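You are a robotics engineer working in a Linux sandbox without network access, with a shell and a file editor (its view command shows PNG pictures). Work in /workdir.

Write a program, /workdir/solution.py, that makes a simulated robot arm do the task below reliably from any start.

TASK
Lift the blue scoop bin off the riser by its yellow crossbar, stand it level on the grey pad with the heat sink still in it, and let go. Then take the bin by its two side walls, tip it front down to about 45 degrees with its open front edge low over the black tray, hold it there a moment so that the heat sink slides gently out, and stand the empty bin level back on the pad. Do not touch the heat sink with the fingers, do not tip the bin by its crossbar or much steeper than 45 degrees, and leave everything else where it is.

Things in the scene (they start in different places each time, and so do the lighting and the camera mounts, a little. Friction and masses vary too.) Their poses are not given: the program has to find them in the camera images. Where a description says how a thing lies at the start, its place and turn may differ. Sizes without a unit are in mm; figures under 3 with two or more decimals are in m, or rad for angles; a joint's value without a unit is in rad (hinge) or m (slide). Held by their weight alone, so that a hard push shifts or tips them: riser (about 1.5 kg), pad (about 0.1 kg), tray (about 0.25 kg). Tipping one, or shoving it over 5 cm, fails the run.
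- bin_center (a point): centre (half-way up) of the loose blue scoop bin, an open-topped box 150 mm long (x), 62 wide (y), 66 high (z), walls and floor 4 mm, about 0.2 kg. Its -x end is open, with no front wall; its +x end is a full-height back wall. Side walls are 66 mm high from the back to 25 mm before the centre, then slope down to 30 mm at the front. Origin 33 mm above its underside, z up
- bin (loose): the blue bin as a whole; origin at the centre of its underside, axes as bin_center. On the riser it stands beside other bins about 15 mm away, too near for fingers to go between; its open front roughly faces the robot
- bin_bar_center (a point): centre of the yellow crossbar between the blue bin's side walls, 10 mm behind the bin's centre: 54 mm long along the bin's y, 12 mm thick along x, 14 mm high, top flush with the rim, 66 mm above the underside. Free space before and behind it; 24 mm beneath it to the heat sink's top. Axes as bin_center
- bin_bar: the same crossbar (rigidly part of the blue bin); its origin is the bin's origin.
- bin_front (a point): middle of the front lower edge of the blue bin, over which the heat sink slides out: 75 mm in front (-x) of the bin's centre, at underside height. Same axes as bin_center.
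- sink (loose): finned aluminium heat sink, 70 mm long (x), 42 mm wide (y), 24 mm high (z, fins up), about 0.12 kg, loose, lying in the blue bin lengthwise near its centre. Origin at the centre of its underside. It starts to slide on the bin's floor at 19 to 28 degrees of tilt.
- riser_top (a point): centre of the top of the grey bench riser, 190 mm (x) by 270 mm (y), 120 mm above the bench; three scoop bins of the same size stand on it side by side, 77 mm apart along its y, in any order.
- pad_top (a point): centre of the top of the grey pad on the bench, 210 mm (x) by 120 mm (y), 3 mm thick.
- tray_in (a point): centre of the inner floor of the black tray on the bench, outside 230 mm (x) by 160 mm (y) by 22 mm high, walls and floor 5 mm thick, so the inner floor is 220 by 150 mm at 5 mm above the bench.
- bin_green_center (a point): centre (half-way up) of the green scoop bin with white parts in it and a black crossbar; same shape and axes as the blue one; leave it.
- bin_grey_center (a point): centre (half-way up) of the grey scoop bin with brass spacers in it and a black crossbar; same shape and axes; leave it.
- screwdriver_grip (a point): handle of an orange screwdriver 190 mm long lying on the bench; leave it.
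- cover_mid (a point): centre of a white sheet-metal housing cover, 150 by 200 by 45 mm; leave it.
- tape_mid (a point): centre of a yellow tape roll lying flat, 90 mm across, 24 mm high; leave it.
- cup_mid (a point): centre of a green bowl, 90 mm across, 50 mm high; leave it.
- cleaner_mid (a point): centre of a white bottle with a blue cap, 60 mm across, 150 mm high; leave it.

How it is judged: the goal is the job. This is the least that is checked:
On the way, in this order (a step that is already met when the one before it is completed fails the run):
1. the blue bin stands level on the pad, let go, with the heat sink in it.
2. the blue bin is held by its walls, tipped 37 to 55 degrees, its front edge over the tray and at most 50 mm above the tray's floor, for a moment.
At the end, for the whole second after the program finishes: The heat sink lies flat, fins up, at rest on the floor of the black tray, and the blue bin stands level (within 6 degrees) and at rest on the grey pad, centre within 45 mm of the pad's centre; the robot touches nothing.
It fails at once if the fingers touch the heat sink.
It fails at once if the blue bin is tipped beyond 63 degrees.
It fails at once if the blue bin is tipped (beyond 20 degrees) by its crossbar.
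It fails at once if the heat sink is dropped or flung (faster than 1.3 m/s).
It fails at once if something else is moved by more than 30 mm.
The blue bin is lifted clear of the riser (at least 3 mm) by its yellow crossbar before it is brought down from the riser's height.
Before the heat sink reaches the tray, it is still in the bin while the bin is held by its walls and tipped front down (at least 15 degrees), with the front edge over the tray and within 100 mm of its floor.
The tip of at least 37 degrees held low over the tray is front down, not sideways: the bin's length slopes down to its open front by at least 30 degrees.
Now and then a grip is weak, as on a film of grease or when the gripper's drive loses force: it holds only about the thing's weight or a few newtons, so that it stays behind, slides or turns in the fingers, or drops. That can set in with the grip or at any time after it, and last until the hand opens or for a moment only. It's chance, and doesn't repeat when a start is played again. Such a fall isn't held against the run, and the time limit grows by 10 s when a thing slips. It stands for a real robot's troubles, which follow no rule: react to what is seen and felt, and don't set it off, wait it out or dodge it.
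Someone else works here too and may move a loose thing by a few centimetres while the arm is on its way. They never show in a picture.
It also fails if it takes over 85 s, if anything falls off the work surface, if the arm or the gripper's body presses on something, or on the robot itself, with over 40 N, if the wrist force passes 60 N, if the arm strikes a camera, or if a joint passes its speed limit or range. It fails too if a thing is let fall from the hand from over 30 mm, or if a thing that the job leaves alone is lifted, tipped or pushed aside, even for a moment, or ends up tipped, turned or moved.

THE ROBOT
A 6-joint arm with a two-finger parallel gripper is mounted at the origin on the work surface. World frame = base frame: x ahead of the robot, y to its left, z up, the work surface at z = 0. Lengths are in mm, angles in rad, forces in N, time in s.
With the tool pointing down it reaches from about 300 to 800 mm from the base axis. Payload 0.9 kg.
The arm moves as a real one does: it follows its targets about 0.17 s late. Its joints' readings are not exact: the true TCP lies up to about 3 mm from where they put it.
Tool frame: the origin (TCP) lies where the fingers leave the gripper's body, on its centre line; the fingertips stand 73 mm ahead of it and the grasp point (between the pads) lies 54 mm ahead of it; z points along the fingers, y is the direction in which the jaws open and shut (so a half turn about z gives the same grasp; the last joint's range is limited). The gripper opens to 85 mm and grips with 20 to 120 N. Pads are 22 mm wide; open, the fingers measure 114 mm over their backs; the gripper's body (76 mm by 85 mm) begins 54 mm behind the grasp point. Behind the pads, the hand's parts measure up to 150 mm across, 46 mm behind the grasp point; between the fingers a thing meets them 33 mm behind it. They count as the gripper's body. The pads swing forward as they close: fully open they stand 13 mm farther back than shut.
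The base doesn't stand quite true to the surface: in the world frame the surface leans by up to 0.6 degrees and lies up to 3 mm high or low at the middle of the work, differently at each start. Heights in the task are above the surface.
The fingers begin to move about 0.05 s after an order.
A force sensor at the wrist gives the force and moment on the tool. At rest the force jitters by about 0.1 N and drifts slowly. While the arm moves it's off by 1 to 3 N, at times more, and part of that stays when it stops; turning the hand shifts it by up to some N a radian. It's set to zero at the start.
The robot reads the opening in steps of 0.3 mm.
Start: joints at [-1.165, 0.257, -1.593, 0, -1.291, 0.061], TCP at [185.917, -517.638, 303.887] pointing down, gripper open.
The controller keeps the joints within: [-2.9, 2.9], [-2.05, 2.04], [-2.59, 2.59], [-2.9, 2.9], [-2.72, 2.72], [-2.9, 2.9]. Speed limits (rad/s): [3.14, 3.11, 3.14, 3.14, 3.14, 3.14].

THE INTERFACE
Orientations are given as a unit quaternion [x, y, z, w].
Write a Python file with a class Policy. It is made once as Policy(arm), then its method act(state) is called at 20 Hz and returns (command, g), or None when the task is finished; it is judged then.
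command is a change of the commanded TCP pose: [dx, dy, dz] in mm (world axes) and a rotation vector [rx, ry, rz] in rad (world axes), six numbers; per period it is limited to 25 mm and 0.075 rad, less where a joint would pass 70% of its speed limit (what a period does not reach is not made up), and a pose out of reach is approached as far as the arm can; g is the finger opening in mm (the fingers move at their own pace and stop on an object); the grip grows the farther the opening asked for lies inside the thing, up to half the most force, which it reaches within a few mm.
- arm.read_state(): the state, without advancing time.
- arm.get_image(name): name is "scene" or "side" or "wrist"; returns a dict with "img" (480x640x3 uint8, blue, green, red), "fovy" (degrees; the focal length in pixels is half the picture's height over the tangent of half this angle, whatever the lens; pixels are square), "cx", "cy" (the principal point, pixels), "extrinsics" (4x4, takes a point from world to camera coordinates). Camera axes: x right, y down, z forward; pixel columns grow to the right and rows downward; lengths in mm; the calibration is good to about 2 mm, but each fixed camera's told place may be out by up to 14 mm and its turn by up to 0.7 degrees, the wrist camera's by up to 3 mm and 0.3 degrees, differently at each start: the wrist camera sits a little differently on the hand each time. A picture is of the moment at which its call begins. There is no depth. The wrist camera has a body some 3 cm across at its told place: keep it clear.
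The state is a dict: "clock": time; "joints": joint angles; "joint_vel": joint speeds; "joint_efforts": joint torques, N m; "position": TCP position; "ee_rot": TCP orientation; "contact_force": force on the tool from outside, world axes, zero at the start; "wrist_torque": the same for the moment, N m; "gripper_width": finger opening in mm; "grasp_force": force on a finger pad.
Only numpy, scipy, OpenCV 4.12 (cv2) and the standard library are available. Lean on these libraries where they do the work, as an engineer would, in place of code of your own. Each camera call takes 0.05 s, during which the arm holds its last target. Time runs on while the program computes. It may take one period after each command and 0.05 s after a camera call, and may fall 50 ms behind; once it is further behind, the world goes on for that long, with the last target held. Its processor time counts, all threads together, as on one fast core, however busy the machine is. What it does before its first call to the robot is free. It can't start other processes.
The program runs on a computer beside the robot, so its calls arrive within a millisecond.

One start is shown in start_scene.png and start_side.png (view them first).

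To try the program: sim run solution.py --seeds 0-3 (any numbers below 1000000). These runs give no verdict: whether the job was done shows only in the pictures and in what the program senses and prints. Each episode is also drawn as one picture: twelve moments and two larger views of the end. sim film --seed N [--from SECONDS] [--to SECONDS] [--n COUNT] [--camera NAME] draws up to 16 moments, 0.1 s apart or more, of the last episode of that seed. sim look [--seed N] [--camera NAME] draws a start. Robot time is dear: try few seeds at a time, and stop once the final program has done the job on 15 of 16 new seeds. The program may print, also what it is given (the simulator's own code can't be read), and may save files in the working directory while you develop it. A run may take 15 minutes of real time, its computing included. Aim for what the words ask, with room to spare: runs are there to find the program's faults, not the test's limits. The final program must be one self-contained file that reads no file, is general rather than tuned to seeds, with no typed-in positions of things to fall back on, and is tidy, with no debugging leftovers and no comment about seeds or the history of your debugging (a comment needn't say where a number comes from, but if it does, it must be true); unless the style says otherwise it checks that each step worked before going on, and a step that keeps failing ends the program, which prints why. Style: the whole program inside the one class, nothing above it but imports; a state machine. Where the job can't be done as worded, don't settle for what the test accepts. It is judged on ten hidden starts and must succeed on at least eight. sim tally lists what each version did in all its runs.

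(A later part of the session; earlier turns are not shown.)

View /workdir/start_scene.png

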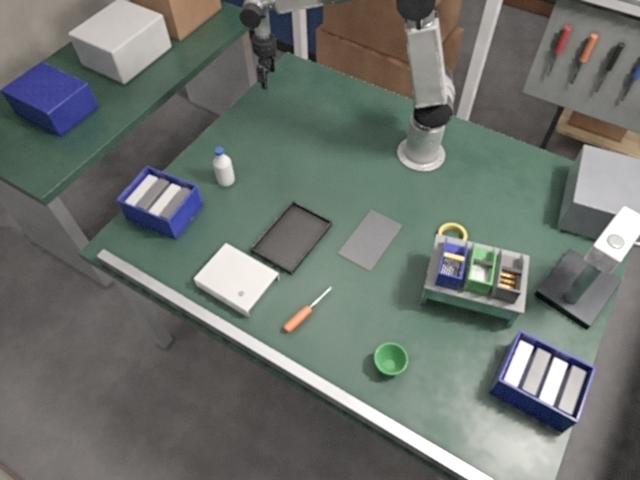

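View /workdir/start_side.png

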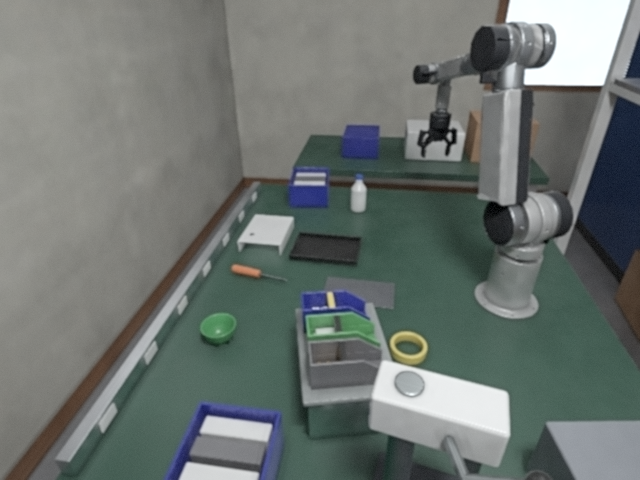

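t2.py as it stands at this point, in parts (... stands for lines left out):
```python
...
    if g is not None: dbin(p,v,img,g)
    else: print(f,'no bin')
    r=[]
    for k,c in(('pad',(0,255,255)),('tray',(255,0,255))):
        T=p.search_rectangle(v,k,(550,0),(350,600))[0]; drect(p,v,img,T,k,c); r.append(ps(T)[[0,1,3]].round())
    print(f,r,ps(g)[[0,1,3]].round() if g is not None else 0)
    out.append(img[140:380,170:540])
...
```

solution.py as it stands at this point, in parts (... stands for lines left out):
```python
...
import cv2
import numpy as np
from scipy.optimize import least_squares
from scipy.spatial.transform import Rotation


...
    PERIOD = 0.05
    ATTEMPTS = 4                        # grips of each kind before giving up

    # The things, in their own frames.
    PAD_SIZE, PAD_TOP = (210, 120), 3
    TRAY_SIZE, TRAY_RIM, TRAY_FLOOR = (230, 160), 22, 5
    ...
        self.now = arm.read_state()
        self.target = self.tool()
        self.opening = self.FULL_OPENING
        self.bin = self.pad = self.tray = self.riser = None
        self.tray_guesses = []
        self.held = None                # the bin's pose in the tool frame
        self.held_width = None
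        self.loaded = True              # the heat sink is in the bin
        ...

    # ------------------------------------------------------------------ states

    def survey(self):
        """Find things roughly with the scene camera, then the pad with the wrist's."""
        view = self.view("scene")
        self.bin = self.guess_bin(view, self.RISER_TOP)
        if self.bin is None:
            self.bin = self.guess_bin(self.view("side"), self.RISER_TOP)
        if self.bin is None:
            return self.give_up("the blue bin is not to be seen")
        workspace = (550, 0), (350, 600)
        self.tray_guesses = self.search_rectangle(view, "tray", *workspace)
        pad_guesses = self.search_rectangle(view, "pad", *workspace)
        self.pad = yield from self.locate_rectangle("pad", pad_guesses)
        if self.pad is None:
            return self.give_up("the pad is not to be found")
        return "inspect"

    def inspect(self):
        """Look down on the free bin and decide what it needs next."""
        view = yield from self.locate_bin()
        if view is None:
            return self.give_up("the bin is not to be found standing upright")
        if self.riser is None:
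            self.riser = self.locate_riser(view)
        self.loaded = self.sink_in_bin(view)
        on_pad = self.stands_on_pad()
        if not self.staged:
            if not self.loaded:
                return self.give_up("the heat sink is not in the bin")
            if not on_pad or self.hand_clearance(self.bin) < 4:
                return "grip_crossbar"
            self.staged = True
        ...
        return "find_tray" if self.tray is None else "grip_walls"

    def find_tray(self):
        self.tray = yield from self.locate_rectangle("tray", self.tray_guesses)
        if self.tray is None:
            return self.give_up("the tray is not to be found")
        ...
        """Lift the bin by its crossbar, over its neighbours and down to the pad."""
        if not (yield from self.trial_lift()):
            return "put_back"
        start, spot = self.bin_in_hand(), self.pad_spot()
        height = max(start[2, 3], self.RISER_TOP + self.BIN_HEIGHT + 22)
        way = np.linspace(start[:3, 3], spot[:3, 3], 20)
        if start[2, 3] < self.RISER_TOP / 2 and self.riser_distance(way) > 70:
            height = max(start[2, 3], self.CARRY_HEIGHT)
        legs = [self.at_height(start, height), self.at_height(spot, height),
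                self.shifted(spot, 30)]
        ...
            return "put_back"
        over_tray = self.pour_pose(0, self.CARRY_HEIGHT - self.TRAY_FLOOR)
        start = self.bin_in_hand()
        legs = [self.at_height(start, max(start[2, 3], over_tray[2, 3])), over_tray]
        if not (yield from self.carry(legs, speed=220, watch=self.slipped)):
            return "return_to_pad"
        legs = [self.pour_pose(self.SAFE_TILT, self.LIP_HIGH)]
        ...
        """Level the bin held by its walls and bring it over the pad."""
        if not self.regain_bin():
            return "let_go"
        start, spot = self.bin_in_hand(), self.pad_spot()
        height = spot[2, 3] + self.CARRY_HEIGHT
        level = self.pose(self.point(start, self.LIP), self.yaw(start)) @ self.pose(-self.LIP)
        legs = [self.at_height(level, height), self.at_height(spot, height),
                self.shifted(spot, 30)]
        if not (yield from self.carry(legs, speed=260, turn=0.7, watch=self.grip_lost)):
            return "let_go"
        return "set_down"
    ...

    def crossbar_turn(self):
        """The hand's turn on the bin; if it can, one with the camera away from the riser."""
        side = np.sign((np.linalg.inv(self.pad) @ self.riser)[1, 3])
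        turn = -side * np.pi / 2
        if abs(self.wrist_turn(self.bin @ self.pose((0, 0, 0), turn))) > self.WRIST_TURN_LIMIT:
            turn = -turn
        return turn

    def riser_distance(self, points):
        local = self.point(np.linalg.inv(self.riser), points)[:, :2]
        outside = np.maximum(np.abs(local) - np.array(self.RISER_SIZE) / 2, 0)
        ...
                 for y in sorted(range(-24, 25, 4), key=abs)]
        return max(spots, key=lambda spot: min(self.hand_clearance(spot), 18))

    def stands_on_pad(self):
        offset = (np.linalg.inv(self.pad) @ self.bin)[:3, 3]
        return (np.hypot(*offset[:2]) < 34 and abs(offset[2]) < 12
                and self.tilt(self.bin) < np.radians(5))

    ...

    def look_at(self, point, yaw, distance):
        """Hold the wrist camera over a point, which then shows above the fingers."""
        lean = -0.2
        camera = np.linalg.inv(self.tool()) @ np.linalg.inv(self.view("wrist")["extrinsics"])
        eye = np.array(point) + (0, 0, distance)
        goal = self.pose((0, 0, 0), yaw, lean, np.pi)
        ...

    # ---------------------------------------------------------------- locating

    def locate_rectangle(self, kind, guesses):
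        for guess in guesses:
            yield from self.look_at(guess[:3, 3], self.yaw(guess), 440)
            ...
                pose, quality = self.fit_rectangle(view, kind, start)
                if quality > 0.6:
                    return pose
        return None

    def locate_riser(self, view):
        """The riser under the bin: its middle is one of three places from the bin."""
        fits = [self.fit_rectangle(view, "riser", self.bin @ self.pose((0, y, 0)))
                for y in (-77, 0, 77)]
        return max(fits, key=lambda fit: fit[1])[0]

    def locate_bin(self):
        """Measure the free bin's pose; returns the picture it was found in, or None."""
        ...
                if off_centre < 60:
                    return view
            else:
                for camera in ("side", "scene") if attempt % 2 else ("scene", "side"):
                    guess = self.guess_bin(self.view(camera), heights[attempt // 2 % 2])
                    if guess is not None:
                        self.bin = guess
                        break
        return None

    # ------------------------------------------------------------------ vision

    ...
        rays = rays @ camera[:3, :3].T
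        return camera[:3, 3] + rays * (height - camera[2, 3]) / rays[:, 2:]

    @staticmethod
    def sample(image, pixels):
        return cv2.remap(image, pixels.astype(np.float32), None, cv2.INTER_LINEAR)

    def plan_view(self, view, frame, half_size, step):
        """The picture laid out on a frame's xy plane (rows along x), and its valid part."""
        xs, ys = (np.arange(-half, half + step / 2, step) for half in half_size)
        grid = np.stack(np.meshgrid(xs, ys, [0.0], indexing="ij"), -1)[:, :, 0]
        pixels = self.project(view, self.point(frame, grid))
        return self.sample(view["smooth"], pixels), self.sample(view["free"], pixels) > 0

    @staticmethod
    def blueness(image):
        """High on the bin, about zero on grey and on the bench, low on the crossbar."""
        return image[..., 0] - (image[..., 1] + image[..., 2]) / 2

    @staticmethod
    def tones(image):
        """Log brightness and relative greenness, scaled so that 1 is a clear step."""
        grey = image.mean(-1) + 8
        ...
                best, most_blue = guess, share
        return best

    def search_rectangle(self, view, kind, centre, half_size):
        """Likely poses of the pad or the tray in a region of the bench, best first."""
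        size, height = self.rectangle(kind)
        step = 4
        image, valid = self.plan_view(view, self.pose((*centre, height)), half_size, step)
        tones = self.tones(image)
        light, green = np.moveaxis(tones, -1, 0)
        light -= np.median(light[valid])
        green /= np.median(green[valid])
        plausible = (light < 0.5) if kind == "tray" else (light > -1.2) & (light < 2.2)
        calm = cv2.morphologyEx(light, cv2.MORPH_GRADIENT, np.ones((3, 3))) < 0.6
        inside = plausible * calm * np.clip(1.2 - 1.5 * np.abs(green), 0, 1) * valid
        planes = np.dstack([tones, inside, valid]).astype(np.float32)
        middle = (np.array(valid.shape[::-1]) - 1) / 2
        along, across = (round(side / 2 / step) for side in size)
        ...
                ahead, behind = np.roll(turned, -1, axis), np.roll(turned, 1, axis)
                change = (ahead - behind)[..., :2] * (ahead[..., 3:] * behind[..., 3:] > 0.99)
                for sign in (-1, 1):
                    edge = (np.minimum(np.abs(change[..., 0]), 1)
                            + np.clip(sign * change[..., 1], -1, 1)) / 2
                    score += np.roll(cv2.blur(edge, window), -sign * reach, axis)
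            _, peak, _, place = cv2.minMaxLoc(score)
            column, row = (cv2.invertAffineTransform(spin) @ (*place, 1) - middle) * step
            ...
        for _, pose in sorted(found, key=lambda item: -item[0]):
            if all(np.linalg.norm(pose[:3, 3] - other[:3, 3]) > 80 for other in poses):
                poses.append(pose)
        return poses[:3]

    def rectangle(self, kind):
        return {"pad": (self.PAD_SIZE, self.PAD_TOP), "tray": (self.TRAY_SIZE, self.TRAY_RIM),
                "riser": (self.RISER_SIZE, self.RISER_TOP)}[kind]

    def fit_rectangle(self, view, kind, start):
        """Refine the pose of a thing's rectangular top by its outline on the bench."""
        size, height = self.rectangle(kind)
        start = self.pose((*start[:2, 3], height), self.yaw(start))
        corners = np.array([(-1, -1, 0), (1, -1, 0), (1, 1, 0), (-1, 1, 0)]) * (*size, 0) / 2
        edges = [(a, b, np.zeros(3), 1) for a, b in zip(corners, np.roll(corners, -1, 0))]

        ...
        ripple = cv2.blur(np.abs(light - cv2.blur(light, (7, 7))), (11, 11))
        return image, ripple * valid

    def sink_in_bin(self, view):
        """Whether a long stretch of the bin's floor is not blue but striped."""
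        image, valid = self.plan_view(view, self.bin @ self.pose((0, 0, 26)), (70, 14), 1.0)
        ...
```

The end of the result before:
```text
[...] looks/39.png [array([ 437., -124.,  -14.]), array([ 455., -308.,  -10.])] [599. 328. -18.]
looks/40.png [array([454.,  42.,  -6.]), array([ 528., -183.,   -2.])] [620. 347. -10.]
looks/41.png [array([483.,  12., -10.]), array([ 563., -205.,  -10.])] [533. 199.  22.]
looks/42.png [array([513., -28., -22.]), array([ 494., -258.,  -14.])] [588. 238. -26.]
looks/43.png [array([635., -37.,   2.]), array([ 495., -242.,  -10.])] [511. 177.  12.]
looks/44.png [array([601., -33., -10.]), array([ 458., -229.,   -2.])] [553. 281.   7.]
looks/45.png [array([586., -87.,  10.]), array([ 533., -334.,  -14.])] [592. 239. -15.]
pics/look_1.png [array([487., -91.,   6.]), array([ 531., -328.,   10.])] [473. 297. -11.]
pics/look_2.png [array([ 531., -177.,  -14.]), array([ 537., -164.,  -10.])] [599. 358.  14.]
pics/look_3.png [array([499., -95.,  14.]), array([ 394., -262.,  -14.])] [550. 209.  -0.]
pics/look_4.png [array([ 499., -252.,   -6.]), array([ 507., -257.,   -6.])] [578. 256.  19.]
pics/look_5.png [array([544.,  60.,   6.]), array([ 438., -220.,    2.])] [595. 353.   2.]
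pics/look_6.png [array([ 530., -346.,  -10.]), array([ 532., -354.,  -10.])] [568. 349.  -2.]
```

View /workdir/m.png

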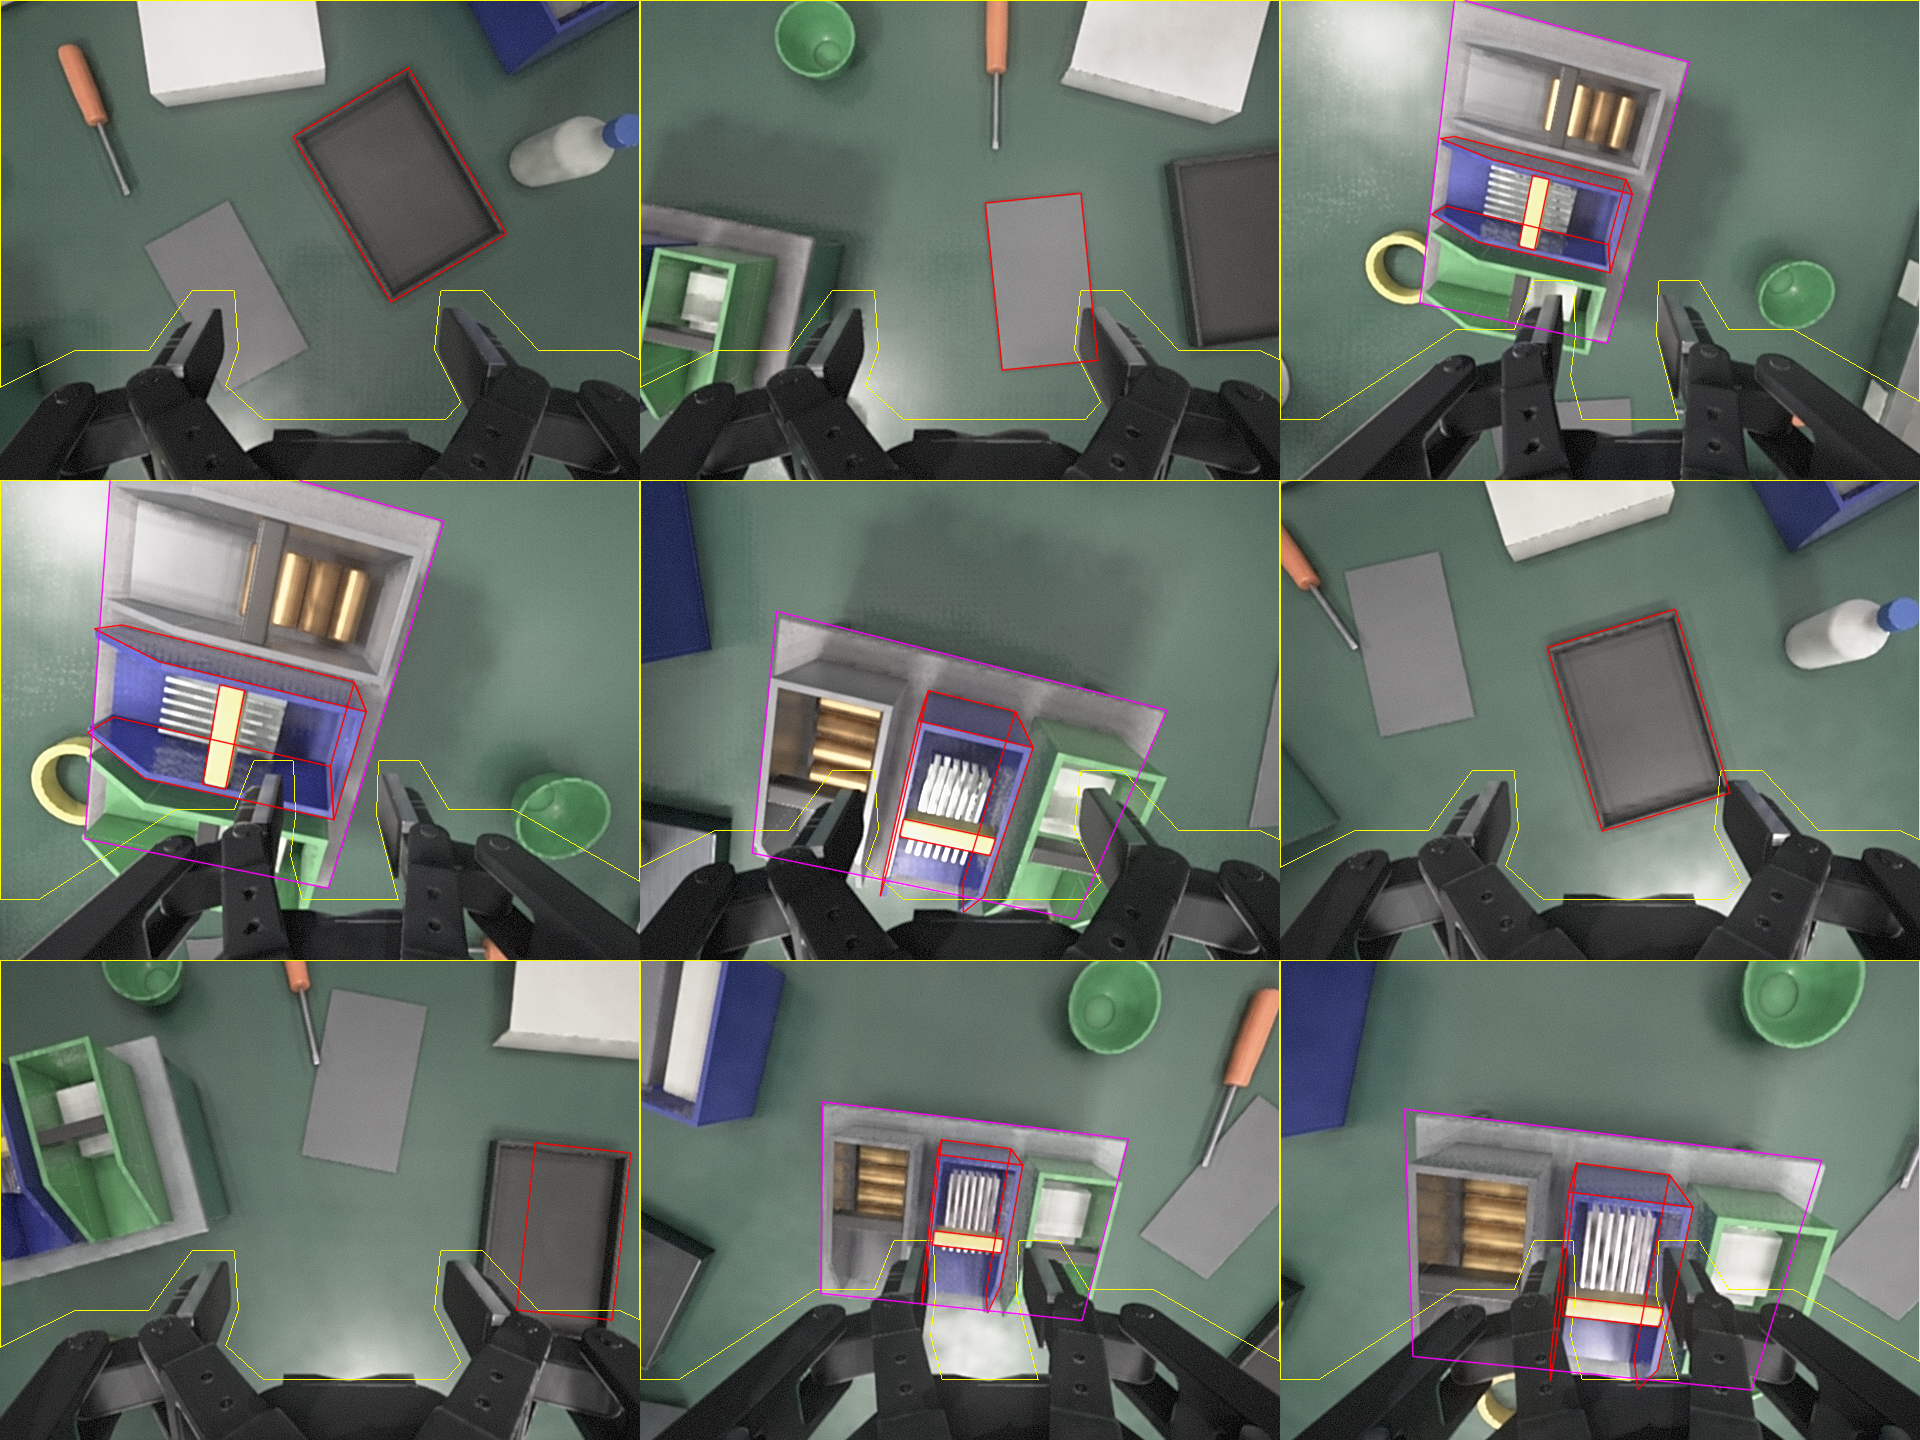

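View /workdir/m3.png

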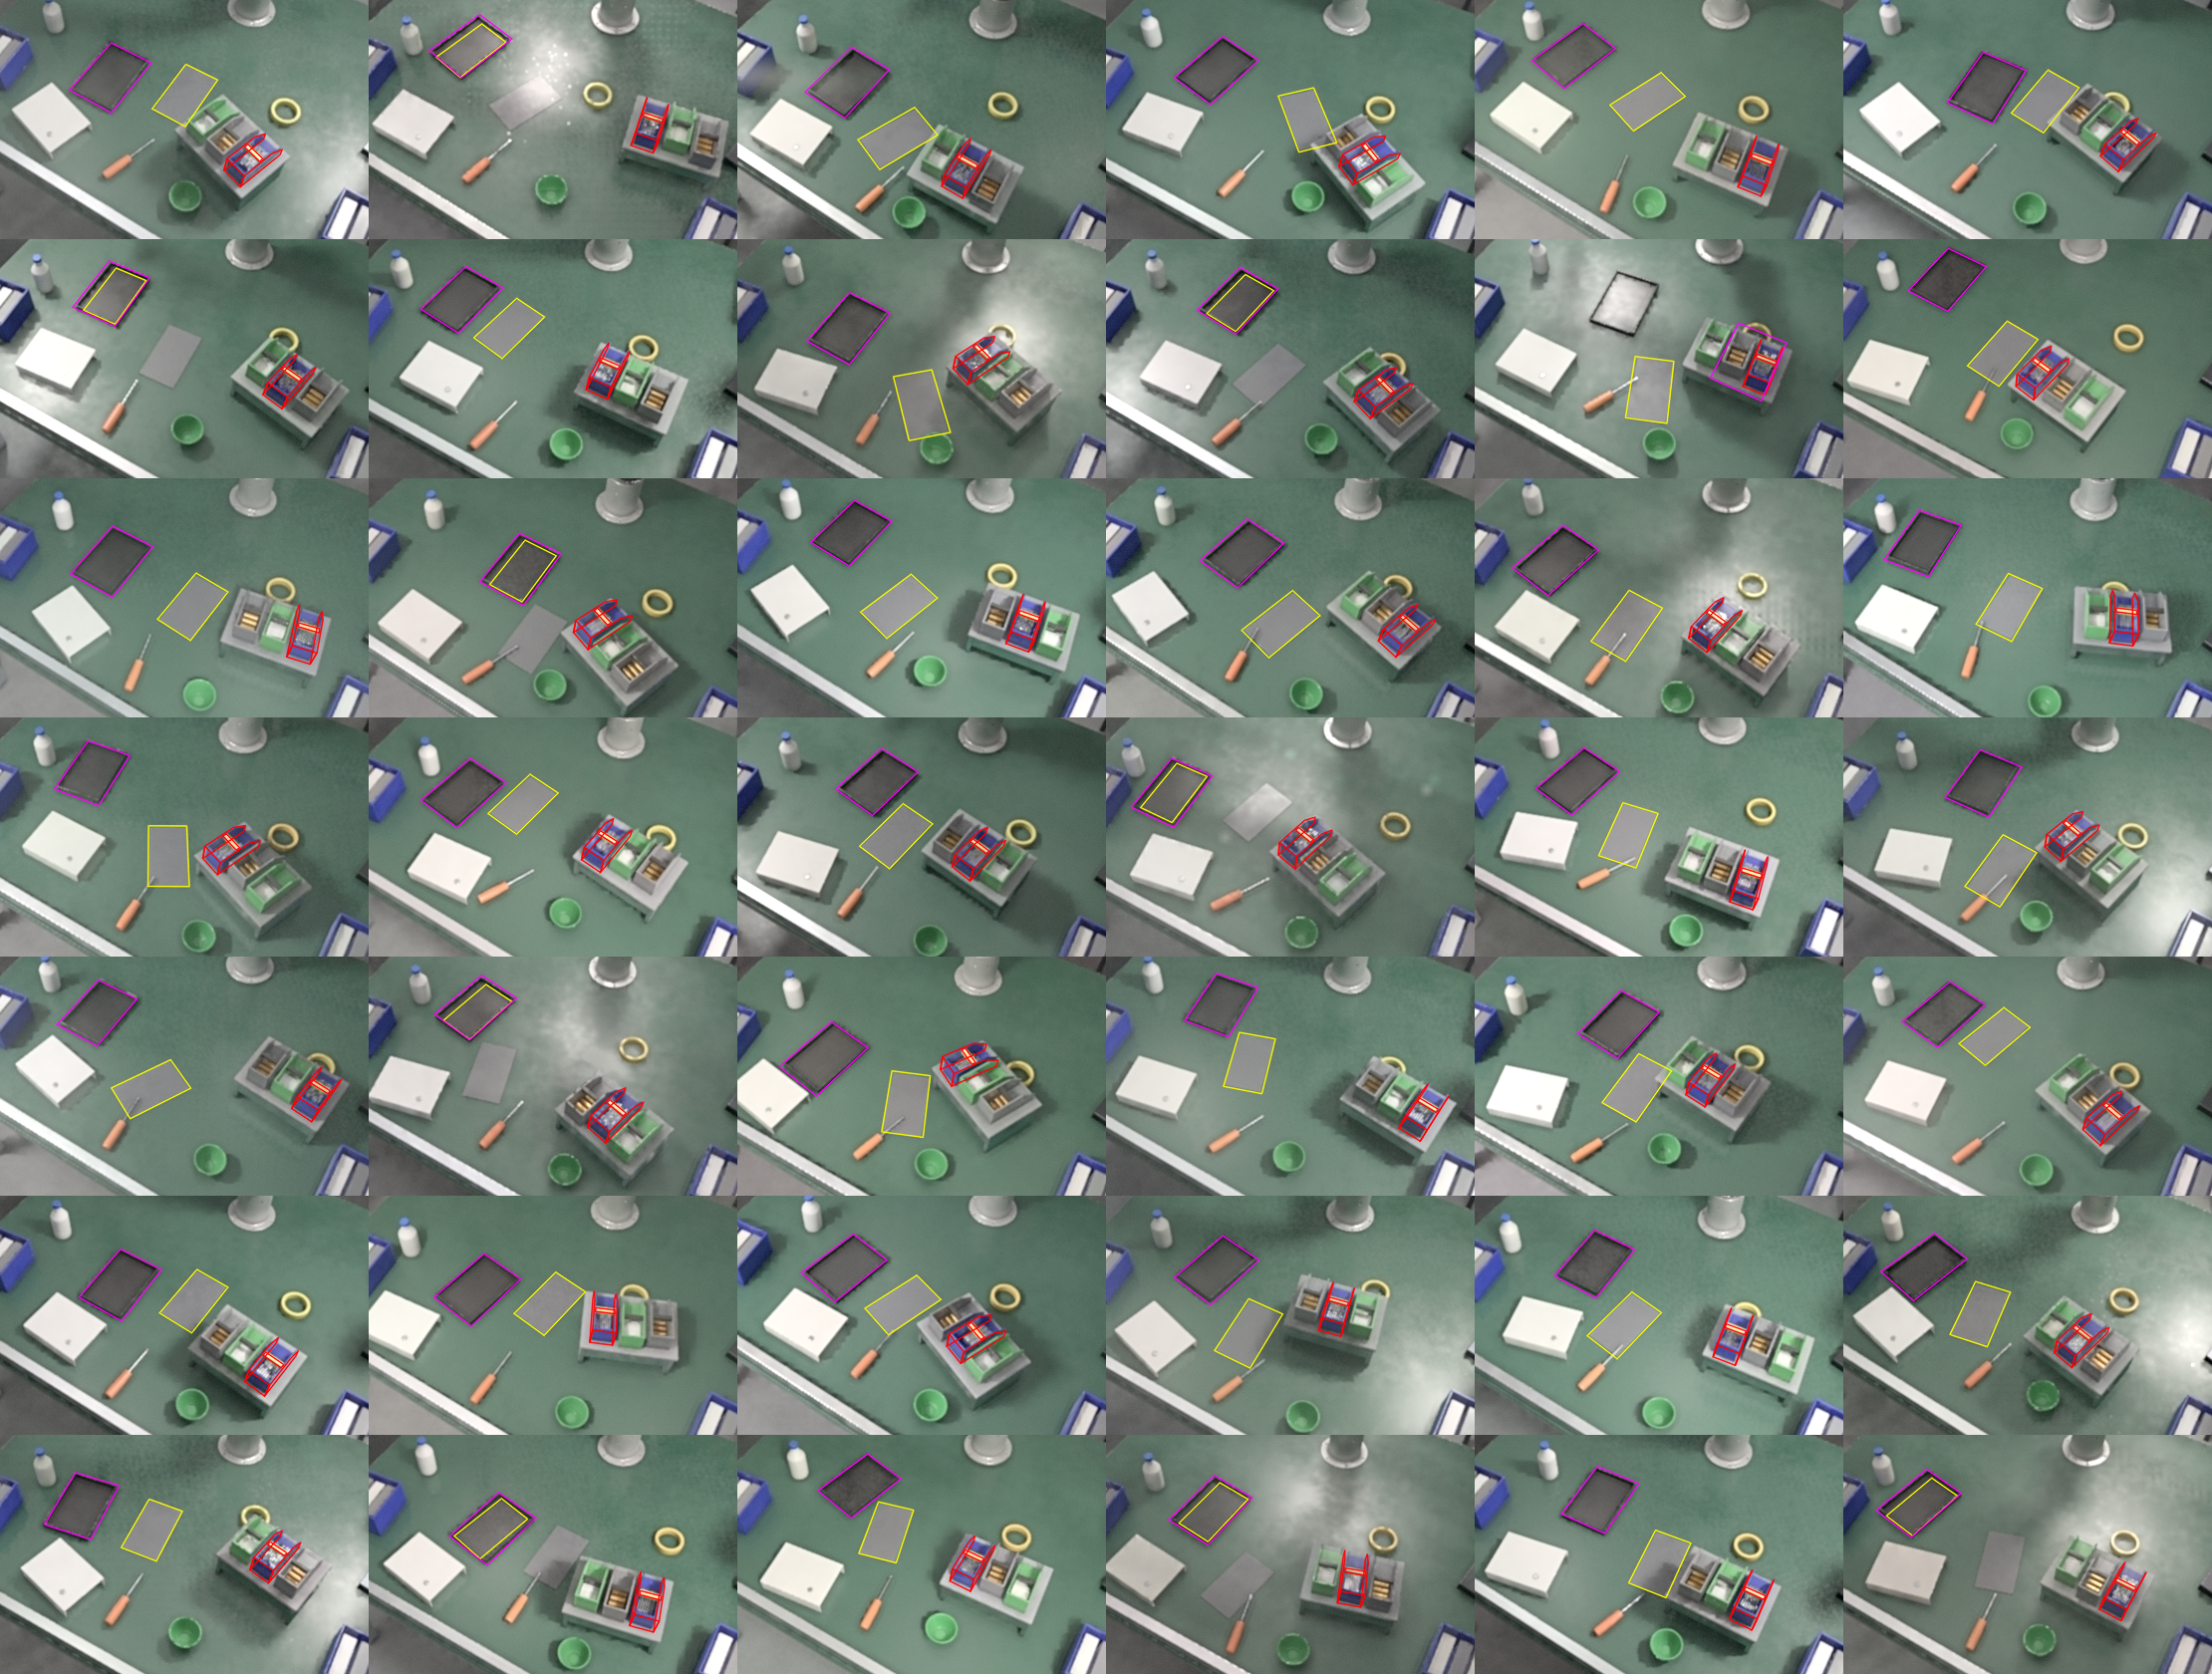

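```bash
cd /workdir; cat > e.py <<'E'
exec(open('ed1.py').read())
between('    def survey(self):','    def inspect','''    def survey(self):
        """Find things roughly with the fixed cameras, then the pad with the wrist's."""
        self.overviews = [self.view("scene"), self.view("side")]
        self.bin = self.spot_bin(self.overviews, self.RISER_TOP)
        if self.bin is None:
            return self.give_up("the blue bin is not to be seen")
        self.pad, view = yield from self.locate_rectangle("pad")
        if self.pad is None:
            return self.give_up("the pad is not to be found")
        self.clutter = self.find_clutter(view)
        return "inspect"

''')
rep('''        self.tray_guesses = []
''','''        self.overviews = []             # the fixed cameras' pictures of the start
        self.clutter = None             # points of small things on and around the pad
''')
rep('self.tray = yield from self.locate_rectangle("tray", self.tray_guesses)','self.tray, _ = yield from self.locate_rectangle("tray")')
between('    def locate_rectangle(','    def locate_riser','''    def locate_rectangle(self, kind):
        """Try the fixed cameras' guesses from above; returns the pose and its picture."""
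        for overview in self.overviews:
            guesses = self.search_rectangle(overview, "tray", *self.WORKSPACE)
            if kind == "pad":
                guesses = self.search_rectangle(overview, "pad", *self.WORKSPACE, guesses[0])
            for guess in guesses:
                yield from self.look_at(guess[:3, 3], self.yaw(guess), 440)
                view = self.view("wrist")
                for start in self.search_rectangle(view, kind, guess[:2, 3], (170, 170)):
                    pose, quality = self.fit_rectangle(view, kind, start)
                    if quality > 0.72:
                        return pose, view
        return None, None

    def spot_bin(self, views, height):
        guesses = (self.guess_bin(view, height) for view in views)
        return next((guess for guess in guesses if guess is not None), None)

''')
between('                for camera in ("side", "scene") if','        return None\n\n    # -----','''                cameras = ("side", "scene") if attempt % 2 else ("scene", "side")
                guess = self.spot_bin(map(self.view, cameras), heights[attempt // 2 % 2])
                self.bin = self.bin if guess is None else guess
''')
rep('''    # The things, in''','''    WORKSPACE = (550, 0), (350, 600)    # centre and half size of the bench within reach

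    # The things, in''')
rep("giving up\n\n    WORKSPACE","giving up\n    WORKSPACE")
rep("lean = -0.2\n","lean = -0.3\n")
rep('def search_rectangle(self, view, kind, centre, half_size):','def search_rectangle(self, view, kind, centre, half_size, taken=None):')
rep('''        plausible = (light < 0.5) if kind == "tray" else (light > -1.2) & (light < 2.2)
''','''        plausible = kind == "tray" or (light > -1.2) & (light < 2.2)
''')
rep('''        planes = np''','''        if taken is not None:
            cells = np.stack(np.indices(valid.shape), -1) * step + np.subtract(centre, half_size)
            local = (cells - taken[:2, 3]) @ taken[:2, :2]
            inside[self.box_distance(local, np.divide(self.TRAY_SIZE, 2)) < 0] = -1
        planes = np''')
rep('''                    edge = (np.minimum(np.abs(change[..., 0]), 1)
                            + np.clip(sign * change[..., 1], -1, 1)) / 2
''','''                    lighter, greener = np.moveaxis(np.clip(sign * change, -1, 1), -1, 0)
                    edge = ((lighter if kind == "tray" else np.abs(lighter)) + greener) / 2
''')
rep("return poses[:3]","return poses[:2]")
between('    def riser_distance(','    def stands_on_pad','''    def clearance(self, bin_pose, clutter=True):
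        """Gap between the things around and a bin here with the open hand on its walls."""
        def gap(points, middle, half_size):
            local = (points - bin_pose[:2, 3]) @ bin_pose[:2, :2] - (middle, 0)
            return self.box_distance(local, half_size).min(initial=np.inf)

        gaps = [gap(self.riser, 35, (110, 31)), gap(self.riser, 22, (42, 76))]
        if clutter:
            gaps += [gap(self.clutter["low"], 0, (75, 31)), gap(self.clutter["tall"], 0, (75, 31)),
                     gap(self.clutter["tall"], 5, (20, 58))]
        return min(gaps)

    def choose_spot(self):
        """The bin's place on the pad: the middle, unless something crowds it."""
        corners = list(itertools.product((-75, 75), (-31, 31), (0,)))
        turns = [self.pose((0, 0, 0), turn) for turn in np.radians(range(-24, 25, 8))]
        best, best_merit = None, -np.inf
        for x, y, turn in itertools.product(range(-30, 31, 6), range(-30, 31, 6), turns):
            if np.hypot(x, y) > 35:
                continue
            spot = turn.copy()
            spot[:2, 3] = x, y
            overhang = self.box_distance(self.point(spot, corners)[:, :2],
                                         np.divide(self.PAD_SIZE, 2)).max()
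            merit = (min(self.clearance(self.pad @ spot), 16) - 0.4 * max(overhang + 4, 0)
                     - 0.08 * np.hypot(x, y) - 5 * abs(turn[1, 0]))
            if merit > best_merit:
                best, best_merit = self.pad @ spot, merit
        return best

    def detour(self, start, goal):
        """Stops for a low carry between two poses that keep it off the riser."""
        away = start[:2, 3] + goal[:2, 3] - 2 * self.riser.mean(0)
        away = np.r_[away / np.linalg.norm(away), 0]
        near = min(start, goal, key=lambda pose: self.clearance(pose, False))

        def tightest(stops):
            route = [start, *stops, goal]
            return min(self.clearance(self.pose(a[:3, 3] + u * (b[:3, 3] - a[:3, 3]),
                                                self.yaw(a) + u * self.wrap(self.yaw(b) - self.yaw(a))), False)
                       for a, b in zip(route, route[1:]) for u in np.linspace(0, 1, 12))

        options = [[]] + [[self.pose(near[:3, 3] + reach * away, self.yaw(near))] for reach in (60, 120)]
        return max(options, key=lambda stops: round(min(tightest(stops), 15) / 2))

''')
rep('''            self.riser = self.locate_riser(view)
''','''            self.riser = self.locate_riser(view)
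            self.spot = self.choose_spot()
''')
rep("self.bin = self.pad = self.tray = self.riser = None","self.bin = self.pad = self.tray = None\n        self.riser = None               # points along the riser's outline\n        self.spot = None                # where on the pad the bin is to stand")
rep("self.hand_clearance(self.bin) < 4","self.clearance(self.bin, clutter=False) < 3")
s=s.replace("self.pad_spot()","self.spot")
rep('''        way = np.linspace(start[:3, 3], spot[:3, 3], 20)
        if start[2, 3] < self.RISER_TOP / 2 and self.riser_distance(way) > 70:
''','''        way = np.linspace(start[:2, 3], spot[:2, 3], 20)
        if start[2, 3] < self.RISER_TOP / 2 and cdist(way, self.riser).min() > 80:
''')
rep("from scipy.spatial.transform","from scipy.spatial.distance import cdist\nfrom scipy.spatial.transform")
rep('''        side = np.sign((np.linalg.inv(self.pad) @ self.riser)[1, 3])
''','''        side = np.sign((self.riser.mean(0) - self.spot[:2, 3]) @ self.spot[:2, 1])
''')
rep('''        legs = [self.at_height(start, max(start[2, 3], over_tray[2, 3])), over_tray]
''','''        start = self.at_height(start, max(start[2, 3], over_tray[2, 3]))
        legs = [start, *self.detour(start, over_tray), over_tray]
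''')
rep('''        legs = [self.at_height(level, height), self.at_height(spot, height),
                self.shifted(spot, 30)]
''','''        level, over_pad = self.at_height(level, height), self.at_height(spot, height)
        legs = [level, *self.detour(level, over_pad), over_pad, self.shifted(spot, 30)]
''')
rep('''        """The riser under the bin: its middle is one of three places from the bin."""''','''        """Outline of the riser under the bin, whose middle is at one of three places."""''')
rep('''        return max(fits, key=lambda fit: fit[1])[0]
''','''        corners = self.point(max(fits, key=lambda fit: fit[1])[0], self.corners("riser"))
        return np.linspace(corners, np.roll(corners, 1, 0), 50).reshape(-1, 3)[:, :2]

    def find_clutter(self, view):
        """Points of the screwdriver, whose shaft may reach over the pad, and the bowl."""
        blue, green, red = np.moveaxis(view["smooth"], -1, 0)
        masks = {"low": (red > 1.3 * green) & (red > blue + 45),
                 "tall": (green > 1.55 * red) & (green > 1.4 * blue) & (green > blue + 25)}
        clutter = {}
        for (kind, mask), height in zip(masks.items(), (12, 45)):
            mask = cv2.morphologyEx(mask.astype(np.uint8), cv2.MORPH_OPEN, np.ones((5, 5)))
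            pixels = np.argwhere(mask[::3, ::3])[:, ::-1] * 3
            clutter[kind] = self.back_project(view, pixels, height)[:, :2]
        handle = clutter["low"]
        if len(handle) > 50:
            middle = handle.mean(0)
            axis = np.linalg.eigh(np.cov(handle.T))[1][:, 1]
            axis *= np.sign(axis @ (self.pad[:2, 3] - middle))
            neck = middle + axis * ((handle - middle) @ axis).max()
            shaft = np.linspace(neck, neck + axis * self.SHAFT_LENGTH, 24)
            beside = 3 * np.array([-axis[1], axis[0]])
            clutter["low"] = np.vstack([handle, shaft + beside, shaft - beside])
        return clutter
''')
rep("    LIP = np","    SHAFT_LENGTH = 92                   # of the screwdriver, beyond its handle\n    LIP = np")
rep('''        size, height = self.rectangle(kind)
        start = self.pose((*start[:2, 3], height), self.yaw(start))
        corners = np.array([(-1, -1, 0), (1, -1, 0), (1, 1, 0), (-1, 1, 0)]) * (*size, 0) / 2
''','''        start = self.pose((*start[:2, 3], self.rectangle(kind)[1]), self.yaw(start))
        corners = self.corners(kind)
''')
rep('''    def fit_rectangle(''','''    def corners(self, kind):
        signs = np.array([(-1, -1, 0), (1, -1, 0), (1, 1, 0), (-1, 1, 0)])
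        return signs * (*self.rectangle(kind)[0], 0) / 2

    def fit_rectangle(''')
rep('''    @staticmethod
    def point(''','''    @staticmethod
    def box_distance(points, half_size):
        """Distance of 2D points from a centred rectangle, negative inside it."""
        beyond = np.abs(points) - half_size
        return np.linalg.norm(np.maximum(beyond, 0), axis=-1) + np.minimum(beyond.max(-1), 0)

    @staticmethod
    def point(''')
between('    def fins(','    def sink_in_bin','')
rep("np.hypot(*offset[:2]) < 34","np.hypot(*offset[:2]) < 40")
open('solution.py','w').write(s)
E
python3 e.py
python3 - <<'E'
s=open('/workdir/t2.py').read()
s=s.replace("for k,c in(('pad',(0,255,255)),('tray',(255,0,255))):","T=None\n    for k,c in(('tray',(255,0,255)),('pad',(0,255,255))):").replace("(350,600))[0]","(350,600),T)[0]").replace("    print(f,r","    #print(f,r")
open('/workdir/t2.py','w').write(s)
E
python3 t2.py
cat > devtail.py <<'E'

import pickle, time
_P = Policy
class Policy(_P):
    def __init__(s, arm):
        s.L=[]; s.V=[]; s.ph=''; s.N=[]
        super().__init__(arm)
        np.set_printoptions(precision=1,suppress=True,linewidth=150)
    def ps(s,T): return np.r_[T[:3,3],Rotation.from_matrix(T[:3,:3]).as_euler('ZYX',degrees=True)]
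    def say(s,t):
        s.ph=t; super().say(t+('   bin %s'%s.ps(s.bin) if t.startswith(('grip_','check','find_t')) else ''))
    def view(s,n):
        v=super().view(n); s.V.append(dict(n=n,ph=s.ph,st=s.arm.read_state(),tool=v['tool'],fits=[],im={k:v[k] for k in('img','extrinsics','fovy','cx','cy')})); v['rec']=s.V[-1]; return v
    def fit_bin(s,v,*a):
        r=super().fit_bin(v,*a); v['rec']['fits'].append(('bin',r[0],r[1],a[0])); return r
    def fit_rectangle(s,v,k,st):
        r=super().fit_rectangle(v,k,st); v['rec']['fits'].append((k,r[0],r[1],st)); return r
    def choose_spot(s):
        r=super().choose_spot(); print('   pad',s.ps(s.pad),'spot',s.ps(np.linalg.inv(s.pad)@r),'clear %.0f'%s.clearance(r)); return r
    def act(s,st):
        s.L.append((st,s.target,s.ph))
        try: c=super().act(st)
        except Exception:
            import traceback; print(traceback.format_exc()); c=None
        if c is None or st['clock']>84 and len(s.L)%20==0:
            pickle.dump(dict(L=s.L,V=s.V,**{k:getattr(s,k) for k in('pad','tray','riser','spot','clutter','bin')}),open('d/r_%d_%d.pk'%(s.V[0]['im']['cx']*1000,RUN),'wb'))
            if c is None: print('rec r_%d_%d'%(s.V[0]['im']['cx']*1000,RUN))
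        return c
E
cat > go.sh <<'E'
n=$(( $(cat .n 2>/dev/null || echo 0)+1 )); echo $n > .n
(cat solution.py; echo "RUN=$n"; cat devtail.py $2) > dev.py; sim run dev.py --seeds $1
E
time bash go.sh 33
```

View /workdir/m3.png

```text
seed 33: stopped at 58.64 s: the program stopped with an error, or used up its computing time (58.64 s, 1.44 s of it while the program computed)
  peaks (forces smoothed over 0.04 s; joint_speed as a share of its limit): {'wrist_N': 11.92, 'joint_speed': 0.46}; upsets: ['pad was moved 18 mm at 14.5 s']
  printed:
    Traceback (most recent call last):
      File "/workdir/dev.py", line 896, in act
        pickle.dump(dict(L=s.L,V=s.V,**{k:getattr(s,k) for k in('pad','tray','riser','spot','clutter','bin')}),open('d/r_%d_%d.pk'%(s.V[0]['im']['cx']*1000,RUN),'wb'))
        ~~~~~~~~~~~^^^^^^^^^^^^^^^^^^^^^^^^^^^^^^^^^^^^^^^^^^^^^^^^^^^^^^^^^^^^^^^^^^^^^^^^^^^^^^^^^^^^^^^^^^^^^^^^^^^^^^^^^^^^^^^^^^^^^^^^^^^^^^^^^^^^^^^^^^^^^^^^^^^^
    OSError: [Errno 27] File too large
      0.0 s  survey
      3.9 s  inspect
       pad [663.9   1.1   3.1   0.1   0.   -0. ] spot [-0. -0.  0. -0.  0.  0.] clear 30
      7.0 s  grip_crossbar   bin [517.5 154.2 119.6 -13.7   0.   -0. ]
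     11.9 s  carry_to_pad
     15.2 s  set_down
     16.5 s  let_go
     18.0 s  inspect
     20.9 s  find_tray   bin [665.1   4.8  11.    0.   -0.   -0. ]
     23.4 s  grip_walls   bin [665.1   4.8  11.    0.   -0.   -0. ]
     29.5 s  carry_to_tray
     37.5 s  pour
     45.8 s  back_off
     47.7 s  return_to_pad
     51.2 s  set_down
     52.8 s  let_go
     54.4 s  inspect
     56.0 s  check_tray   bin [663.9   2.1  10.3   0.4  -0.    0. ]
     58.6 s  done: the heat sink lies in the tray, the bin stands on the pad
seed 33 drawn, picture: /workdir/pics/film_5_33.png
1 run

real	2m22.256s
user	0m0.040s
sys	0m0.005s
```

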